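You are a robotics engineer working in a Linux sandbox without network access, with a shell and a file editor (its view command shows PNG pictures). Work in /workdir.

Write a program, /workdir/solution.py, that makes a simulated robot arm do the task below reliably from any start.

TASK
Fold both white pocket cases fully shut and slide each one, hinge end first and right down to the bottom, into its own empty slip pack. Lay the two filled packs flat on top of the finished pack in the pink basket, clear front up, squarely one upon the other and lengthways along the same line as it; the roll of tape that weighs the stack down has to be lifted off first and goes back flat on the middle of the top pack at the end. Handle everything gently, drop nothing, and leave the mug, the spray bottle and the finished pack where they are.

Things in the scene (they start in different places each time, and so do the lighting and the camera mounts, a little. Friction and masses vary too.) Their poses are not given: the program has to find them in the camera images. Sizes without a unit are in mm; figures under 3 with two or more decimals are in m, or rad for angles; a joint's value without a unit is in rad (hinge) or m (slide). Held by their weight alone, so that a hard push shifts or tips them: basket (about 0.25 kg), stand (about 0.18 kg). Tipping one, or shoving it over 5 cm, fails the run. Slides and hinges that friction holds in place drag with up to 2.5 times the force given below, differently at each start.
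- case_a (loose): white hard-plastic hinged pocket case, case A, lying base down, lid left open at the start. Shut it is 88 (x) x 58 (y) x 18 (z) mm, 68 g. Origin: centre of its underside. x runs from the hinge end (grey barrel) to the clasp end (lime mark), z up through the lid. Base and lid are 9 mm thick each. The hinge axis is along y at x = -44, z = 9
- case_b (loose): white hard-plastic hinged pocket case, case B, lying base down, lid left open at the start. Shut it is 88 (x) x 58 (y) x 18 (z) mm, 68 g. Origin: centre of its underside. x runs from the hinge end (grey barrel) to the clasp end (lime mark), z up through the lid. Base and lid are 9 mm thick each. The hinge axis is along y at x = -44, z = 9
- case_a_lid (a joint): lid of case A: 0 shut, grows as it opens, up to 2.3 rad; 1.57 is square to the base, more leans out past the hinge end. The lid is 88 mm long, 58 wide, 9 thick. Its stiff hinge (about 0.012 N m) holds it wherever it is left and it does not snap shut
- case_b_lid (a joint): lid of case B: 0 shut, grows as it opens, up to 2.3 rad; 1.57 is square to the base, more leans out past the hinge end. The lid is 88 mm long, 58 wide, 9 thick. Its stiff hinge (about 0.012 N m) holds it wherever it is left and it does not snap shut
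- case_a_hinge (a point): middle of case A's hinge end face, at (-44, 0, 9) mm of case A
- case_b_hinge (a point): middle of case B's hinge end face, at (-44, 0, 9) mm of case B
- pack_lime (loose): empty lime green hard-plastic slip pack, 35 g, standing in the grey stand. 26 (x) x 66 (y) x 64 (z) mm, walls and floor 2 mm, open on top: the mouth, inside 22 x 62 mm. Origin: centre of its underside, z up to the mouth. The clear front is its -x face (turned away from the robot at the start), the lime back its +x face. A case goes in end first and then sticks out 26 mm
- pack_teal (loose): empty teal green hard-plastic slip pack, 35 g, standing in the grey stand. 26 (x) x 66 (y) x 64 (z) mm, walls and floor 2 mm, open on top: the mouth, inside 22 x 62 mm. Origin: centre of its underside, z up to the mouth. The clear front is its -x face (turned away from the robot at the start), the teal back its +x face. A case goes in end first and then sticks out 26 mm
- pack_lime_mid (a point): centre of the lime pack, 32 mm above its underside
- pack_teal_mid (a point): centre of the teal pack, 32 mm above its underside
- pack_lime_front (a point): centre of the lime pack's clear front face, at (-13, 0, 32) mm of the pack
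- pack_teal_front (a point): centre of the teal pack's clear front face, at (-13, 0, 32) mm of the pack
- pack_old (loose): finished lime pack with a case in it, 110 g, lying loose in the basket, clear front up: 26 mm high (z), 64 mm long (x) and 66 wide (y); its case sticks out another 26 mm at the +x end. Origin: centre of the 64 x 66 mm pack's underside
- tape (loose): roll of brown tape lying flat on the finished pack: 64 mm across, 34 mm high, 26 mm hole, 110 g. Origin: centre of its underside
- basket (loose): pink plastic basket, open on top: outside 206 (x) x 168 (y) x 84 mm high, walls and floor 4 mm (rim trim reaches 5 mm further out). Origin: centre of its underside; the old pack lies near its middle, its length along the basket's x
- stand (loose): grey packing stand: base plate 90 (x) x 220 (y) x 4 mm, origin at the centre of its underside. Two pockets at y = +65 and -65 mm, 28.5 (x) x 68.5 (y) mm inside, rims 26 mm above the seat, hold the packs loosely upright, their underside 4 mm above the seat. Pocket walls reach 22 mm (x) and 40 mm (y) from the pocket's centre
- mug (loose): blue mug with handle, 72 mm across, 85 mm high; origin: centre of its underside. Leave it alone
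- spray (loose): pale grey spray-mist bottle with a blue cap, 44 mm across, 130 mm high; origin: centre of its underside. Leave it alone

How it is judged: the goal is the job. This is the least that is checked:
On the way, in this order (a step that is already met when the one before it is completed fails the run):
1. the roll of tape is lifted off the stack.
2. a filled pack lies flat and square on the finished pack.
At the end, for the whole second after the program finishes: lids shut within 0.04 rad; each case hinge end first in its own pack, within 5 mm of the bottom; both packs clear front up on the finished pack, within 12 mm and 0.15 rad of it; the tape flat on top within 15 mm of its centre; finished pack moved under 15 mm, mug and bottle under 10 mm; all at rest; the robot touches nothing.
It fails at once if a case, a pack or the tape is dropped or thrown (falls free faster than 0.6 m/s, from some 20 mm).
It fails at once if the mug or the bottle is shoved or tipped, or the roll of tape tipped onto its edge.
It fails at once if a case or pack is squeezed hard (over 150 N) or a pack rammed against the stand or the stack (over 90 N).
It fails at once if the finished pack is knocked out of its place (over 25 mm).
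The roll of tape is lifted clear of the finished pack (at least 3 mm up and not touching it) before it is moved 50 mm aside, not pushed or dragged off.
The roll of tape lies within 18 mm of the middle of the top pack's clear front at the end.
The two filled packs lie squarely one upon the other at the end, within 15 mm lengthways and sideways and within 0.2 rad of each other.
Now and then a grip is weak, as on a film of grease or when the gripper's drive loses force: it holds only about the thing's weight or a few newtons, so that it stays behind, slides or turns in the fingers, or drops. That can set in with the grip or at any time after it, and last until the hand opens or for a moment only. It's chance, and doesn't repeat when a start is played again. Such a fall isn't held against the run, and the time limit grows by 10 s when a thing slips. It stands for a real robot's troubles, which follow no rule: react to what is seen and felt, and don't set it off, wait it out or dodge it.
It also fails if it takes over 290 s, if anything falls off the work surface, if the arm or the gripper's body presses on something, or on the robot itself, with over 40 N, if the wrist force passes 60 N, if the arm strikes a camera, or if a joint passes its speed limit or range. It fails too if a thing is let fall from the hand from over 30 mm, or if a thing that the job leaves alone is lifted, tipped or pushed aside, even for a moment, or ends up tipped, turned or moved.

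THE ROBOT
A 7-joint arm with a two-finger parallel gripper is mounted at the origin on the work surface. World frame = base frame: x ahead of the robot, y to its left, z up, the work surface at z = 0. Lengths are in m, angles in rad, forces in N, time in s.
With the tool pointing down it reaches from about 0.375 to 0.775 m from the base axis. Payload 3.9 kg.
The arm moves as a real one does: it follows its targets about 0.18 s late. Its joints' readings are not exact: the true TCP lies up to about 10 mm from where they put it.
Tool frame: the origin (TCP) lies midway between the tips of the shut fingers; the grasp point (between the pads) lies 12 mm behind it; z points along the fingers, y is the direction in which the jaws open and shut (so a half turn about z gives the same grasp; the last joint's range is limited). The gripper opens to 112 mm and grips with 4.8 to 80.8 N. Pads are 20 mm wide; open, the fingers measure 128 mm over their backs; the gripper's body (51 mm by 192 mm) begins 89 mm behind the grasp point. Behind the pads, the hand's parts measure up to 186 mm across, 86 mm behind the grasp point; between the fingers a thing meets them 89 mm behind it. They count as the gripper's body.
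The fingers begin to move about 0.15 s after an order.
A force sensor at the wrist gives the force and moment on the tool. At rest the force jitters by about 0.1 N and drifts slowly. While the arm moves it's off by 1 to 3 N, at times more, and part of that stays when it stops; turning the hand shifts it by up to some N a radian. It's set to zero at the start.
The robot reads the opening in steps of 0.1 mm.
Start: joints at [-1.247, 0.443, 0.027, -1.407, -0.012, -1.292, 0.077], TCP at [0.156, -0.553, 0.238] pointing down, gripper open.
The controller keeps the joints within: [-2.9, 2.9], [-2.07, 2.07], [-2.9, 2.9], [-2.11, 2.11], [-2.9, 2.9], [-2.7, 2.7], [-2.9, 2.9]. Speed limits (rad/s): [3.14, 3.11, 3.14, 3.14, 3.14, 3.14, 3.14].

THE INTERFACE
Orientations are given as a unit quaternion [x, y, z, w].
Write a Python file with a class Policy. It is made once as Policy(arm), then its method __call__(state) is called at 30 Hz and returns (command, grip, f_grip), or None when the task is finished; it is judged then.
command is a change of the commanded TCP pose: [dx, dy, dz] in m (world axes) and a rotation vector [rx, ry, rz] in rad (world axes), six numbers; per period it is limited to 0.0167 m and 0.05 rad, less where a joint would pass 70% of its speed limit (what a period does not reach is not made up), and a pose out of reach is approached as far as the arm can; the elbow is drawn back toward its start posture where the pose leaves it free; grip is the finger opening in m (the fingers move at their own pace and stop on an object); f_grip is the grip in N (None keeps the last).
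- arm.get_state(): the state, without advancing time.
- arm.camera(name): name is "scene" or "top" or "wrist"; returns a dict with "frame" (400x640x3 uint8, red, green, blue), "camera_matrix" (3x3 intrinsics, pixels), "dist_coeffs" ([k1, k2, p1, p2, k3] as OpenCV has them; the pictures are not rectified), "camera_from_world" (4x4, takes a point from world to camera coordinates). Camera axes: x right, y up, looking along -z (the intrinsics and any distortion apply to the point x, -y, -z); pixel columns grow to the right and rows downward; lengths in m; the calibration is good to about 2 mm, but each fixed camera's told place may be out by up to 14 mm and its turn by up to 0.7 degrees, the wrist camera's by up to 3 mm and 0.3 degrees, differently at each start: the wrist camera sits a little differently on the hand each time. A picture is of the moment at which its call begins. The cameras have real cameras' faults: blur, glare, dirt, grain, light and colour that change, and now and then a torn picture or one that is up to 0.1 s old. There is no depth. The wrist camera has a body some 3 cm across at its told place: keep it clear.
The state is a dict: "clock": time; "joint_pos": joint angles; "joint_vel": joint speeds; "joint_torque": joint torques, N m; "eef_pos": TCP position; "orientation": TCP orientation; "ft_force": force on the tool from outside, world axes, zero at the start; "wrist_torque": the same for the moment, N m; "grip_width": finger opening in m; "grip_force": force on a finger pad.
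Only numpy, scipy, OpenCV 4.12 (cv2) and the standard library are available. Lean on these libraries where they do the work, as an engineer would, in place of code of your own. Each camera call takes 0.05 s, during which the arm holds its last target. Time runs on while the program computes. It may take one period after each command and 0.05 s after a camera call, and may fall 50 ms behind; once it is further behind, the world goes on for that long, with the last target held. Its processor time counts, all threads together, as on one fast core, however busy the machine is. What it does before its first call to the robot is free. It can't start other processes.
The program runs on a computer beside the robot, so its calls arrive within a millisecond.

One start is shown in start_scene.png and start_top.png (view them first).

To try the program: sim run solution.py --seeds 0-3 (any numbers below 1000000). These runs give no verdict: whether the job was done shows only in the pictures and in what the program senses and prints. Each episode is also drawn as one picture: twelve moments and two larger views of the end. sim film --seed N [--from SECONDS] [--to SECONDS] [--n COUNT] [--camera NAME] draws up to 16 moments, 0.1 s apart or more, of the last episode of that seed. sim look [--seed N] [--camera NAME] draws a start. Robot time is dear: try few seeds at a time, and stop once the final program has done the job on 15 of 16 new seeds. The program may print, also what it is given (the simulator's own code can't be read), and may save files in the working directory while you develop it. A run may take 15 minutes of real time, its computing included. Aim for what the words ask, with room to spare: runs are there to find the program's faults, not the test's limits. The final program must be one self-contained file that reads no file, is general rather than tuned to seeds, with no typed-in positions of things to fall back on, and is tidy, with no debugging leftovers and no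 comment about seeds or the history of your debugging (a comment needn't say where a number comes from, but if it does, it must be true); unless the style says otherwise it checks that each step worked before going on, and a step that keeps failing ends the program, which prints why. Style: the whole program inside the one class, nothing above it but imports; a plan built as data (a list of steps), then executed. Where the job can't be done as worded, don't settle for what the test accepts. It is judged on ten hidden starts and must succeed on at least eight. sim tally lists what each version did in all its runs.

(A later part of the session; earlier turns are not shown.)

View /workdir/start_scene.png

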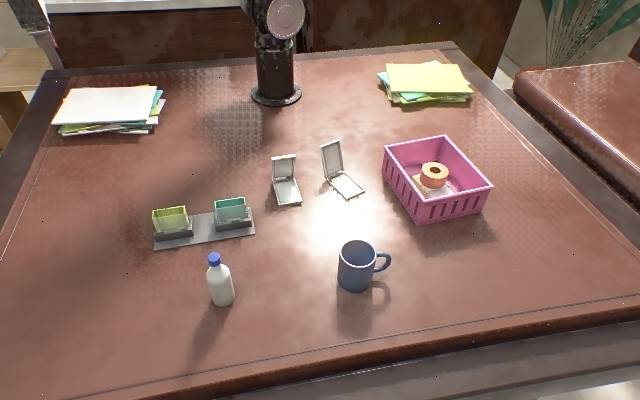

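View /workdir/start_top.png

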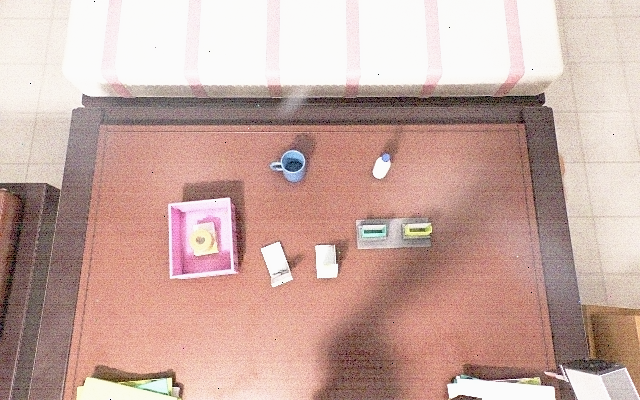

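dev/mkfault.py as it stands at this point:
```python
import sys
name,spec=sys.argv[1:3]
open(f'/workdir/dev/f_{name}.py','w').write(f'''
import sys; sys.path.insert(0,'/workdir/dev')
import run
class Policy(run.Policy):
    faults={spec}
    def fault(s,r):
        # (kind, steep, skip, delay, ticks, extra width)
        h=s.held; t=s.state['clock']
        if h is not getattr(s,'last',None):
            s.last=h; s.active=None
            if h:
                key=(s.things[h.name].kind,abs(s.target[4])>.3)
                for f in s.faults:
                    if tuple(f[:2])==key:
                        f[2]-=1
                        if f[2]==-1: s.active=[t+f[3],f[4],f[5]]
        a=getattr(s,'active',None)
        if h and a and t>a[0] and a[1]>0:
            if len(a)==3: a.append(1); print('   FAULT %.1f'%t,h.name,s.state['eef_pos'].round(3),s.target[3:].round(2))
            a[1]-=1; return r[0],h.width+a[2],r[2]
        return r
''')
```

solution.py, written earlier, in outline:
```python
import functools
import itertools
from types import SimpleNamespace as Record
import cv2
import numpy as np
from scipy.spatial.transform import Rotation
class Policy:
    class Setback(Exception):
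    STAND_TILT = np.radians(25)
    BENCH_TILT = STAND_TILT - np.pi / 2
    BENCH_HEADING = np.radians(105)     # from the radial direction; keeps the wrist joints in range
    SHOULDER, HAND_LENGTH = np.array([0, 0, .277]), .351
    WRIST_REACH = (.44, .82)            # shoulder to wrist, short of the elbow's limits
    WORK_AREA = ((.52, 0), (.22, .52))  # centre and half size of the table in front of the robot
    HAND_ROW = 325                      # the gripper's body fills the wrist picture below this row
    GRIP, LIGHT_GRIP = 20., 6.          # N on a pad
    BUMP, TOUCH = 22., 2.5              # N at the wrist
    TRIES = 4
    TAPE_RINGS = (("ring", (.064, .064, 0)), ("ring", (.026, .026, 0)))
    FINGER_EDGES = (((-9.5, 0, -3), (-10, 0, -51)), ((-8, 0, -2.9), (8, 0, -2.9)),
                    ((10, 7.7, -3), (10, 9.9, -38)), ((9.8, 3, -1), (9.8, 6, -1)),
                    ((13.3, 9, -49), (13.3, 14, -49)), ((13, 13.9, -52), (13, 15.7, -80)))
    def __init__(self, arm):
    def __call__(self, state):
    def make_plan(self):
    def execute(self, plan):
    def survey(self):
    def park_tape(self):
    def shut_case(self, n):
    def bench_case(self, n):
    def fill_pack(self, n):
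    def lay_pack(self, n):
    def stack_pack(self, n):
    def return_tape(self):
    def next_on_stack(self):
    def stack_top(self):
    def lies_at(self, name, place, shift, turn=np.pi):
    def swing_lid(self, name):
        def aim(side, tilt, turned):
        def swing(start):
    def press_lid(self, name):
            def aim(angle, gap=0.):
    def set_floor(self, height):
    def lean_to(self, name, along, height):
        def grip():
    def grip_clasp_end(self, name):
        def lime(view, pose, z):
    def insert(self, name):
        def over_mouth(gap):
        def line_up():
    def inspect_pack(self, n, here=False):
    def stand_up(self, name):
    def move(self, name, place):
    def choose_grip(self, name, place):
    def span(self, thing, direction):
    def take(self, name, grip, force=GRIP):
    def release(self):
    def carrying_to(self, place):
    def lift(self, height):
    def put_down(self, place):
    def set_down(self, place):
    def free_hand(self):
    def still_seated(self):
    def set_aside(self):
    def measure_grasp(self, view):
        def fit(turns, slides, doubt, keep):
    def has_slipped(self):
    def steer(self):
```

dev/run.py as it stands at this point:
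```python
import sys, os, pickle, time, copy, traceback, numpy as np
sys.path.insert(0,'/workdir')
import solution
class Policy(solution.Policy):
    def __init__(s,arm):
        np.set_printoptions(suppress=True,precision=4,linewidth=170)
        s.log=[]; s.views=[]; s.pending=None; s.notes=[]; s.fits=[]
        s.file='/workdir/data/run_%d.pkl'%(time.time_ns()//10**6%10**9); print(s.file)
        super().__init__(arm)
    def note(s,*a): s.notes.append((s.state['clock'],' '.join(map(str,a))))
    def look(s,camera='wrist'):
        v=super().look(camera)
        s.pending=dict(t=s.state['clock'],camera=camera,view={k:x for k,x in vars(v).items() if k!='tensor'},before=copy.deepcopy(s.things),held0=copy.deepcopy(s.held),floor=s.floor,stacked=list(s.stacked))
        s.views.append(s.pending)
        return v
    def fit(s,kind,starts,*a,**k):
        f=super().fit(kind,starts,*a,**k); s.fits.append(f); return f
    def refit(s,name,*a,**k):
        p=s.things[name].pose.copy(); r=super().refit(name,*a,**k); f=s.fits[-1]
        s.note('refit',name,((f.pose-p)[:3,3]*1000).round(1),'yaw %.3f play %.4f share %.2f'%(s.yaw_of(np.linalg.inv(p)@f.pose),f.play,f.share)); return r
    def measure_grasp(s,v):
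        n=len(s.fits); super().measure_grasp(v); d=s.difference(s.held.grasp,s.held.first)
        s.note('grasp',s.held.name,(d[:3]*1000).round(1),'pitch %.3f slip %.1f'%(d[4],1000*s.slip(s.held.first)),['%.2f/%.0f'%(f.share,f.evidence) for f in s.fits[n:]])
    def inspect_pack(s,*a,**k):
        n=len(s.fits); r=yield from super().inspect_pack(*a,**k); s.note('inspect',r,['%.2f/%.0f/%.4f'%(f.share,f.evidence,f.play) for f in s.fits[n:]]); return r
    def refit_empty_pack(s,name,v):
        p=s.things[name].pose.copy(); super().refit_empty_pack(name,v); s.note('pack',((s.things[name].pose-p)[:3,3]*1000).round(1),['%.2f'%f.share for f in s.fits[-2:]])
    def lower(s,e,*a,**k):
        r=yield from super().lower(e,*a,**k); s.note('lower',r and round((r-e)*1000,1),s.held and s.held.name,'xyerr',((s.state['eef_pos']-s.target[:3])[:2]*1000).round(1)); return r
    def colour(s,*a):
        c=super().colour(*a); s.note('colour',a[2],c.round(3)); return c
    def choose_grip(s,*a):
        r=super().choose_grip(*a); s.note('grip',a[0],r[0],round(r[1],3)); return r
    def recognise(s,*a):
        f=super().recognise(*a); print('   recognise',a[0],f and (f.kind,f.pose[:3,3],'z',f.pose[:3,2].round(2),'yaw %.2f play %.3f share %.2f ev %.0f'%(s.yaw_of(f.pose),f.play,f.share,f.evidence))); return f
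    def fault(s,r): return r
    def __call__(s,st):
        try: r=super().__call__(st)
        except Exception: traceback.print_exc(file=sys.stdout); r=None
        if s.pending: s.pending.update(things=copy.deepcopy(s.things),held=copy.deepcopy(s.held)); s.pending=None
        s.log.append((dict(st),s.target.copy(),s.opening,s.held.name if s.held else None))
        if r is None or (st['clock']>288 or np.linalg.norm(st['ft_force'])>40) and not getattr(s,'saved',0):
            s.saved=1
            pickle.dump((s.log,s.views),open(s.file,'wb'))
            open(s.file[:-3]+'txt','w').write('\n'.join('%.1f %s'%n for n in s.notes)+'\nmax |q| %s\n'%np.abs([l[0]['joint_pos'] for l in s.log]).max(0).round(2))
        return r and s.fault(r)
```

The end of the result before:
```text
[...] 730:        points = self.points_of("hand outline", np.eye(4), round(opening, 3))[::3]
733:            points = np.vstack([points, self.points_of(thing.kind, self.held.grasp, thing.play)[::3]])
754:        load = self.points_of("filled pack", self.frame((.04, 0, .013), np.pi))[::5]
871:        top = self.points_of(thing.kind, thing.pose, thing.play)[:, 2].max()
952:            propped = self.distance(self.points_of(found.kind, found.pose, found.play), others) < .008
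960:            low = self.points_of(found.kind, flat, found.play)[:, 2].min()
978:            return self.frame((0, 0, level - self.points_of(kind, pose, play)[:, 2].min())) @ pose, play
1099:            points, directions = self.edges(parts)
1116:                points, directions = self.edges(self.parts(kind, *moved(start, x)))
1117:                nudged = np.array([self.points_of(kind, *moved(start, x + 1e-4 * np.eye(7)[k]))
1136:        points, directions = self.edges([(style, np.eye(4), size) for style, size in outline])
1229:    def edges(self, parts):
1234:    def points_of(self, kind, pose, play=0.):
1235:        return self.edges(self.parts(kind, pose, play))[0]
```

```bash
cd /workdir && python - <<'EOF'
s=open('dev/run.py').read()
s=s.replace("'pitch %.3f slip %.1f'%(d[4],1000*s.slip(s.held.first))","'pitch %.3f slipped %d f %.1f'%(d[4],s.has_slipped(),s.state['grip_force'])")
open('dev/run.py','w').write(s)
EOF
cat > dev/t6.py <<'EOF'
import sys,time,copy; sys.path.insert(0,'dev'); sys.path.insert(0,'.')
from solution import *; import pickle
np.set_printoptions(suppress=True,precision=3,linewidth=170)
for f in sys.argv[1:]:
  log,views=pickle.load(open(f,'rb'))
  P=Policy(Record(get_state=lambda:log[0][0]))
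  for i,r in enumerate(views[1:],1):
    lost=[n for n,t in r['before'].items() if t.lost is not None]
    if lost and 'things' in r and any(r['things'][n].lost is None for n in lost if n in r['things']) and any(t.lost is not None for t in views[i-1]['before'].values()):
        n=lost[0]; vs=[]
        for q in views[i-1:i+1]:
            v=Record(**q['view']); v.tensor=P.gradients(v.image); vs.append(v)
        P.things=copy.deepcopy(r['before']);P.floor=r['floor'];P.stacked=r['stacked'] or ['finished pack']
        t0=time.process_time(); g=P.recognise(n,vs,P.things[n].lost,(.13,.15)); o=r['things'][n]
        print(f[-9:],'%.0f'%r['t'],n,'old',o.kind,o.pose[:3,3],o.pose[:3,2],'%.2f %.3f'%(P.yaw_of(o.pose),o.play),'\n        new',g and (g.kind,g.pose[:3,3],g.pose[:3,2],'%.2f %.3f %.2f %.0f'%(P.yaw_of(g.pose),g.play,g.share,g.evidence)),'%.1fs'%(time.process_time()-t0))
EOF
python dev/t6.py data/run_2236449*.pkl
```

```text
44911.pkl 68 case A old case [ 0.422 -0.249  0.01 ] [ 0.123 -0.147  0.981] -2.14 0.000 
        new ('case', array([ 0.424, -0.251,  0.015]), array([0., 0., 1.]), '-2.14 0.000 0.77 72') 0.8s
44911.pkl 190 left pack old filled pack [0.576 0.135 0.019] [ 0. -0.  1.] -0.77 0.004 
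        new ('filled pack', array([0.577, 0.136, 0.019]), array([0., 0., 1.]), '-0.77 0.003 0.72 89') 1.2s
44914.pkl 64 case A old case [ 0.4   -0.18   0.015] [ 0. -0.  1.] -1.21 0.000 
        new ('case', array([ 0.4  , -0.18 ,  0.015]), array([0., 0., 1.]), '-1.21 0.000 0.76 119') 0.8s
44914.pkl 149 case B old open case [ 0.401 -0.271  0.01 ] [-0. -0.  1.] -1.95 -0.017 
        new ('case', array([ 0.4  , -0.271,  0.015]), array([0., 0., 1.]), '-1.95 0.000 0.75 93') 0.8s
44914.pkl 227 right pack old filled pack [ 0.549 -0.325  0.042] [ 0.989  0.148 -0.026] -2.99 0.004 
        new ('filled pack', array([ 0.549, -0.325,  0.042]), array([ 0.989,  0.148, -0.024]), '-2.99 0.003 0.80 86') 1.2s
44945.pkl 162 left pack old filled pack [ 0.542 -0.201  0.044] [ 1.    -0.012 -0.001] 3.13 0.000 
        new ('filled pack', array([ 0.542, -0.201,  0.044]), array([ 1.   , -0.012, -0.001]), '3.13 0.000 0.70 79') 1.2s
44945.pkl 216 right pack old filled pack [ 0.402 -0.268  0.019] [-0. -0.  1.] -2.01 0.001 
        new ('filled pack', array([ 0.402, -0.268,  0.019]), array([0., 0., 1.]), '-2.01 0.001 0.72 130') 1.2s
```

```bash
cd /workdir && python dev/mkfault.py d "[['case',True,0,5.2,8,.003],['filled pack',True,0,2.8,8,.003]]" && python dev/mkfault.py e "[['case',True,0,4.2,8,.003],['tape',False,1,3.0,8,.003]]" && cat > dev/f_f.py <<'EOF'
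import sys; sys.path.insert(0,'/workdir/dev')
import run, numpy as np
class Policy(run.Policy):
    done=False
    def lay_pack(s,n):
        if not s.done:
            s.done=True
            name=s.packs[n]; p=s.things[name]
            p.pose=p.pose*(1,-1,-1,1)
            yield from s.move(name,s.bench@s.frame((.04,0,.013),np.pi))
            print('   FAULT face down',s.state['clock'])
        yield from super().lay_pack(n)
EOF
(sim run dev/f_d.py --seeds 8 > d.log 2>&1 &  sim run dev/f_e.py --seeds 9 > e.log 2>&1 & sim run dev/f_f.py --seeds 10 > f.log 2>&1 & wait); cat d.log e.log f.log
```

```text
seed 8: ran (223.62 s, 5.73 s of it while the program computed)
  peaks (forces smoothed over 0.04 s; joint_speed as a share of its limit): {'wrist_N': 12.73, 'joint_speed': 0.68}
  printed:
    /workdir/data/run_223951324.pkl
      9.5 s  done: survey the table
     24.8 s  done: lift the tape off
     27.3 s  done: find the finished pack
     43.2 s  done: shut case 1
     53.1 s  done: put case 1 on the bench
       FAULT 65.3 case A [ 0.551 -0.337  0.182] [0.13 0.39]
     66.4 s  could not slide case 1 into its pack: case A slipped out of the fingers
     68.3 s  done: shut case 1
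     68.3 s  done: put case 1 on the bench
     68.3 s  done: slide case 1 into its pack
     83.9 s  done: shut case 2
     94.3 s  done: put case 2 on the bench
    117.4 s  done: slide case 2 into its pack
       FAULT 122.6 left pack [ 0.416 -0.233  0.082] [ 0.89 -0.74]
    123.6 s  could not lay pack 2 flat: left pack slipped out of the fingers
       recognise left pack ('filled pack', array([ 0.4041, -0.2453,  0.0185]), 'z', array([0., 0., 1.]), 'yaw -2.24 play 0.004 share 0.61 ev 92')
    162.8 s  done: lay pack 2 flat
    177.1 s  done: stack pack 2
    196.9 s  done: lay pack 1 flat
    209.2 s  done: stack pack 1
    222.1 s  done: put the tape back
seed 8 drawn, picture: /workdir/pics/film_27_8.png
1 run
seed 9: ran (137.94 s, 2.66 s of it while the program computed)
  peaks (forces smoothed over 0.04 s; joint_speed as a share of its limit): {'wrist_N': 16.39, 'joint_speed': 0.68}
  printed:
    /workdir/data/run_223951342.pkl
      9.5 s  done: survey the table
     24.7 s  done: lift the tape off
     27.2 s  done: find the finished pack
     43.7 s  done: shut case 1
     53.3 s  done: put case 1 on the bench
       FAULT 64.5 case A [ 0.485 -0.336  0.185] [0.4  0.09]
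     65.6 s  could not slide case 1 into its pack: case A slipped out of the fingers
     67.2 s  done: shut case 1
     67.2 s  done: put case 1 on the bench
     67.2 s  done: slide case 1 into its pack
     84.6 s  done: shut case 2
     94.9 s  done: put case 2 on the bench
    100.8 s  could not slide case 2 into its pack: the hand met 11 N
    106.7 s  done: shut case 2
    106.7 s  done: put case 2 on the bench
    112.3 s  could not slide case 2 into its pack: the hand met 12 N
    118.2 s  done: shut case 2
    118.2 s  done: put case 2 on the bench
    123.5 s  could not slide case 2 into its pack: the hand met 14 N
    129.4 s  done: shut case 2
    129.4 s  done: put case 2 on the bench
    135.2 s  could not slide case 2 into its pack: the fingers closed to 53 mm on case B
    Giving up: failed 4 times to slide case 2 into its pack.
seed 9 drawn, picture: /workdir/pics/film_26_9.png
1 run
seed 10: ran (145.52 s, 4.08 s of it while the program computed)
  peaks (forces smoothed over 0.04 s; joint_speed as a share of its limit): {'wrist_N': 14.74, 'joint_speed': 0.68}
  printed:
    /workdir/data/run_223951465.pkl
      9.5 s  done: survey the table
     17.4 s  could not lift the tape off: tape slips in the fingers
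     18.8 s  could not free the hand: tape slipped out of the fingers
       recognise tape ('tape', array([0.5895, 0.2889, 0.0506]), 'z', array([0., 0., 1.]), 'yaw -0.17 play 0.000 share 0.77 ev 57')
     39.5 s  done: lift the tape off
     42.0 s  done: find the finished pack
     58.3 s  done: shut case 1
     68.2 s  done: put case 1 on the bench
     92.5 s  done: slide case 1 into its pack
    109.2 s  done: shut case 2
    119.7 s  done: put case 2 on the bench
    142.4 s  done: slide case 2 into its pack
    142.4 s  could not lay pack 2 flat: there is no way to grip left pack as it lies
    143.7 s  could not lay pack 2 flat: there is no way to grip left pack as it lies
    144.0 s  could not lay pack 2 flat: there is no way to grip left pack as it lies
    144.0 s  could not lay pack 2 flat: there is no way to grip left pack as it lies
    Giving up: failed 4 times to lay pack 2 flat.
seed 10 drawn, picture: /workdir/pics/film_28_10.png
1 run
```

View /workdir/pics/film_26_9.png

View /workdir/pics/film_27_8.png

```bash
cd /workdir && awk '$1>55' data/run_223951342.txt | cut -c1-160; echo; awk '$1>64&&$1<70 || $1>117&&$1<180' data/run_223951324.txt | cut -c1-160
```

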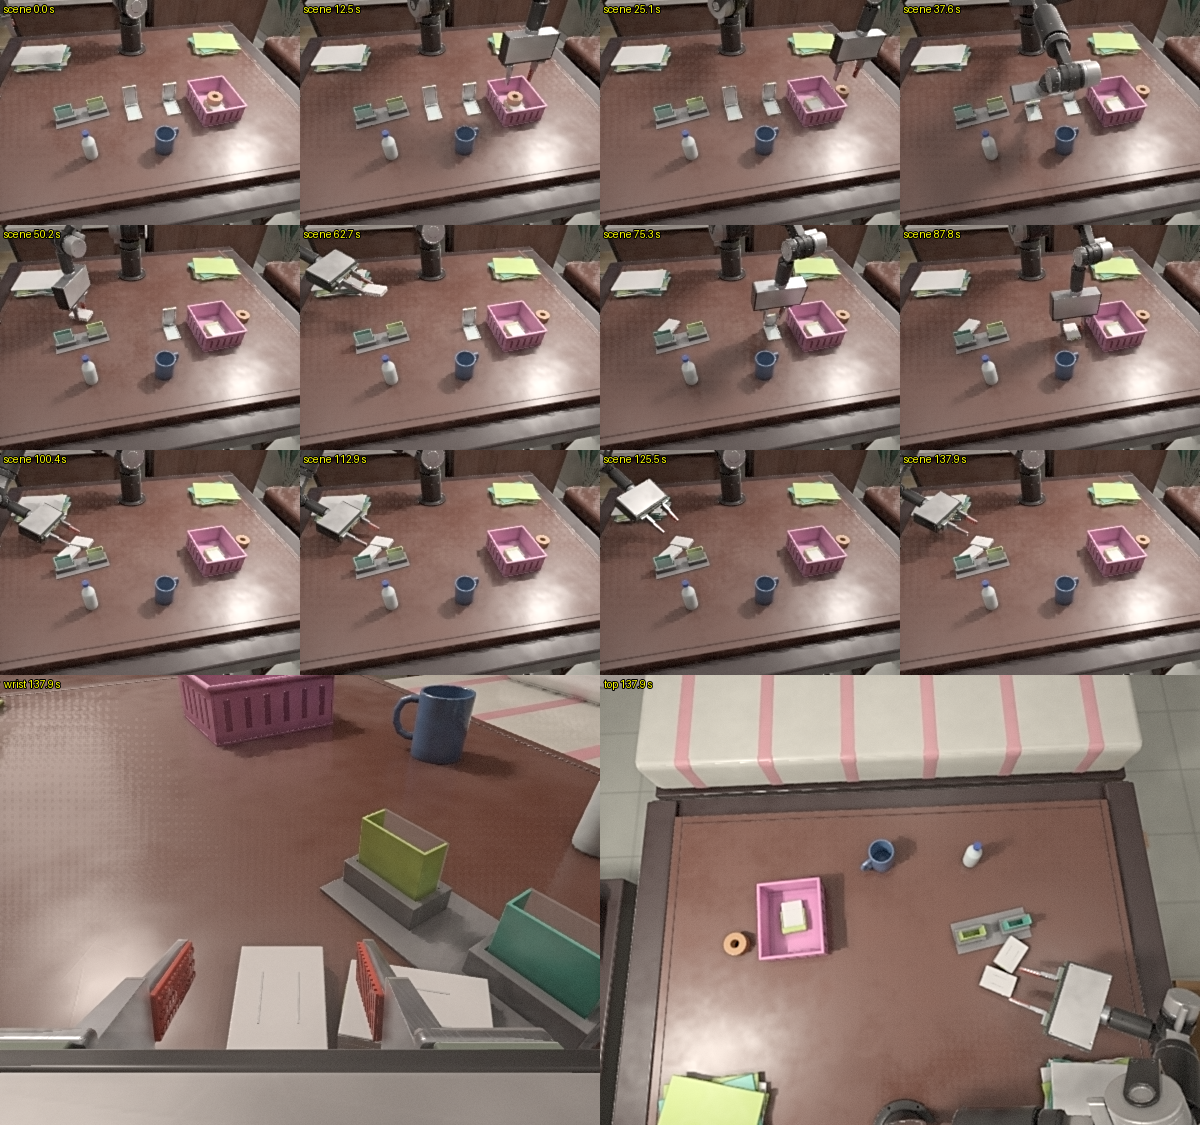

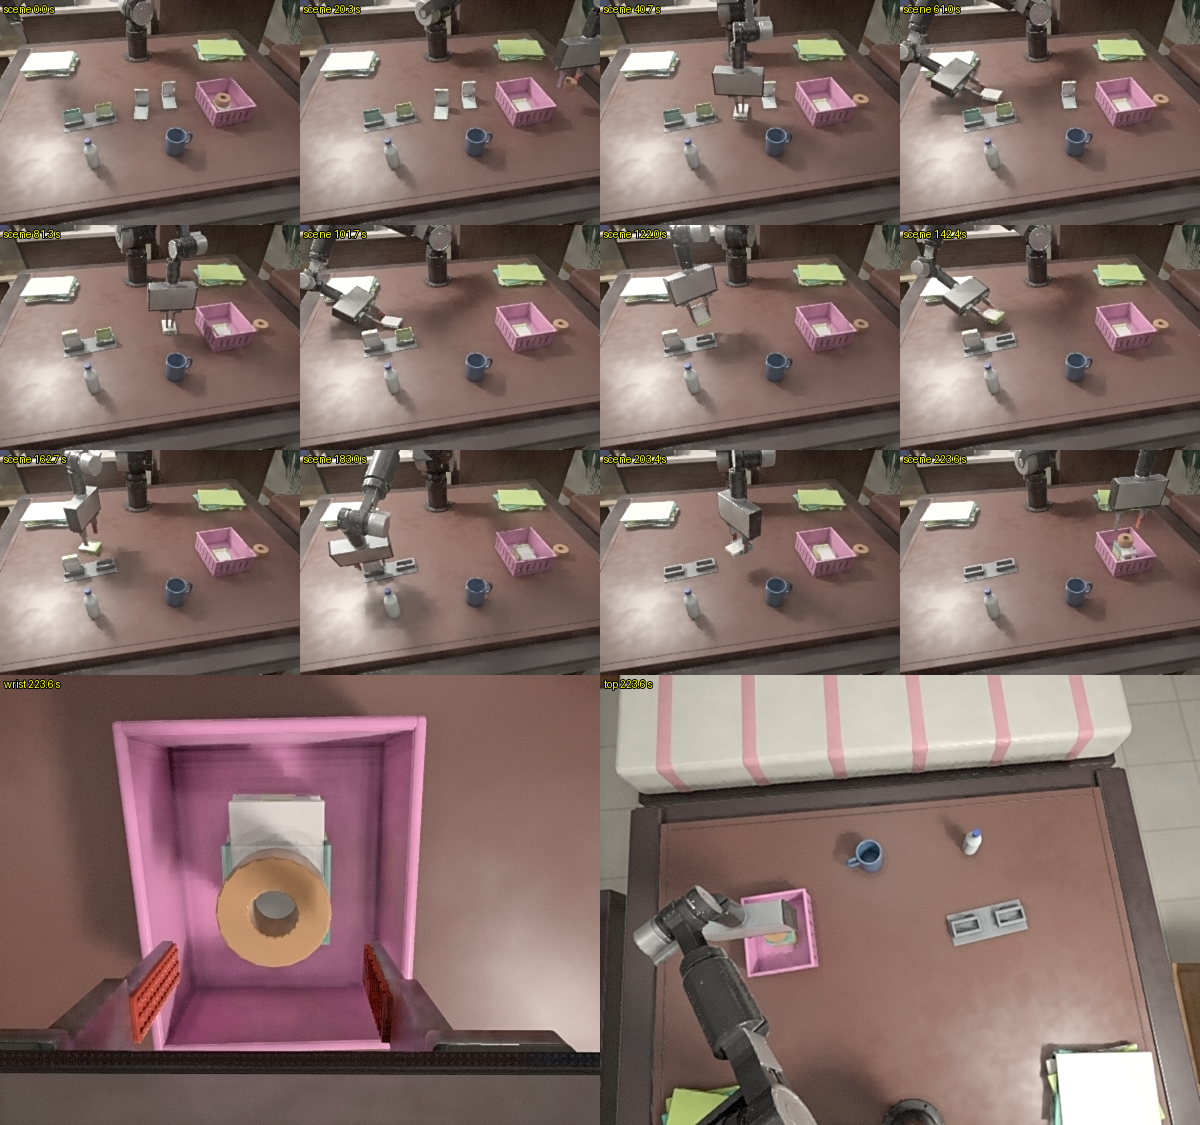

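```text
57.6 refit case A [-4.3 -5.4 -2.1] yaw 0.002 play 0.0000 share 0.89
59.8 lower -1.3 None xyerr [0.  0.2]
61.4 grasp case A [-0.1  0.4 -0.1] pitch -0.004 slipped 0 f 20.0 ['0.86/47']
61.4 colour (0.044, 0, 0.0045) [0.395 0.368 0.236]
61.4 colour (0.044, -0.018, 0.0045) [0.37  0.318 0.312]
61.4 colour (0.044, 0.018, 0.0045) [0.406 0.306 0.288]
61.4 colour (0.044, 0, -0.0045) [0.388 0.362 0.25 ]
61.4 colour (0.044, -0.018, -0.0045) [0.364 0.321 0.315]
61.4 colour (0.044, 0.018, -0.0045) [0.392 0.312 0.296]
67.2 colour (0.046, -0.016, 0.008) [0.302 0.347 0.351]
67.2 colour (0.046, 0, 0.008) [0.3   0.344 0.356]
67.2 colour (0.046, 0.016, 0.008) [0.295 0.348 0.357]
67.2 inspect True ['0.55/20/-0.0048']
70.2 refit case B [-1.7 -0.2  0. ] yaw 0.004 play 1.6560 share 0.88
79.8 refit case B [-0.9 -0.6  0. ] yaw -0.007 play 0.6785 share 0.92
83.0 lower 0.1 None xyerr [-0.7 -1.3]
84.6 refit case B [-1.  -0.6  0. ] yaw -0.004 play 0.0000 share 0.76
84.6 grip case B [0.5544 0.112  0.0084 0.0285 0.    ] 0.082
89.8 grasp case B [ 0.6  0.3 -0.7] pitch 0.009 slipped 0 f 20.0 ['0.79/30']
93.3 grasp case B [ 0.7  0.6 -0.8] pitch 0.014 slipped 0 f 20.0 ['0.83/37']
94.2 lower 14.6 case B xyerr [0.3 0.1]
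99.8 refit case B [-3.8 -4.6 -2.7] yaw 0.016 play 0.0000 share 0.88
106.7 refit case B [3.7 5.9 0. ] yaw 0.002 play 0.0000 share 0.75
111.4 refit case B [-3.5 -5.5 -0.5] yaw -0.002 play 0.0000 share 0.86
118.2 refit case B [3.6 5.7 0. ] yaw 0.002 play 0.0000 share 0.70
122.6 refit case B [-3.5 -5.6 -0.1] yaw -0.003 play 0.0000 share 0.89
129.4 refit case B [3.5 5.4 0. ] yaw 0.002 play 0.0000 share 0.80
134.1 refit case B [-3.5 -5.6  0.1] yaw -0.002 play 0.0000 share 0.89
134.7 lower 12.7 None xyerr [ 0.  -1.5]
max |q| [1.64 1.39 0.74 2.02 0.59 2.45 2.39]

68.3 colour (0.046, -0.016, 0.008) [0.418 0.307 0.276]
68.3 colour (0.046, 0, 0.008) [0.398 0.315 0.287]
68.3 colour (0.046, 0.016, 0.008) [0.379 0.312 0.309]
68.3 inspect True ['0.83/48/0.0007']
117.4 colour (0.046, -0.016, 0.008) [0.439 0.296 0.265]
117.4 colour (0.046, 0, 0.008) [0.418 0.305 0.276]
117.4 colour (0.046, 0.016, 0.008) [0.41  0.306 0.284]
117.4 inspect True ['0.69/41/-0.0014']
117.4 grip left pack [ 0.5309 -0.2064  0.0408  0.0979  0.4363] 0.09
120.9 grasp left pack [ 0.9  0.3 -0.7] pitch 0.015 slipped 0 f 20.0 ['0.76/32']
135.1 refit left pack [ 1.5 -2.5  0. ] yaw -0.009 play 0.0031 share 0.73
135.1 colour (0, 0, 0.013) [0.333 0.333 0.333]
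135.1 colour (-0.027, 0, 0.013) [0.378 0.381 0.24 ]
135.1 colour (0.045, 0, 0.008) [0.333 0.333 0.333]
137.5 refit left pack [-4.7 -6.4 -0.8] yaw 0.008 play 0.0031 share 0.68
141.7 grasp left pack [-0.3  0.1  0.3] pitch 0.002 slipped 0 f 20.0 ['0.63/33', '0.64/34', '0.64/34']
145.1 grasp left pack [ 0.1  0.6 -0.2] pitch 0.019 slipped 0 f 20.0 ['0.69/28', '0.80/33', '0.80/33']
146.6 lower 2.8 left pack xyerr [-0.9 -0.3]
147.3 grip left pack [ 0.3884 -0.2914  0.0339  1.1526  0.4363] 0.09
152.0 grasp left pack [-2.   0.4 -0.6] pitch -0.003 slipped 0 f 19.9 ['0.71/21', '0.67/23', '0.66/22']
154.6 grasp left pack [-1.6  0.6 -1.4] pitch 0.007 slipped 0 f 19.9 ['0.63/21', '0.67/23', '0.64/23']
157.1 lower 0.8 left pack xyerr [0.2 0.2]
162.8 refit left pack [3.9 7.7 0. ] yaw 0.001 play 0.0012 share 0.70
162.8 colour (0, 0, 0.013) [0.333 0.333 0.333]
162.8 colour (-0.027, 0, 0.013) [0.385 0.385 0.23 ]
162.8 colour (0.045, 0, 0.008) [0.333 0.333 0.333]
162.8 grip left pack [ 0.3979 -0.2712  0.0075 -1.9882  0.    ] 0.09
167.8 grasp left pack [ 0.9  0.1 -0.6] pitch -0.006 slipped 0 f 20.3 ['0.65/39', '0.72/41', '0.69/40']
172.9 grasp left pack [ 0.7  0.2 -0.6] pitch -0.011 slipped 0 f 20.3 ['0.61/24', '0.68/31', '0.65/29']
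175.2 lower 1.6 left pack xyerr [-0.5 -0.2]
177.1 refit left pack [1.1 1.6 0. ] yaw -0.005 play 0.0009 share 0.72
177.1 colour (0, 0, 0.013) [0.333 0.333 0.333]
177.1 colour (-0.027, 0, 0.013) [0.378 0.395 0.227]
177.1 colour (0.045, 0, 0.008) [0.339 0.333 0.328]
```

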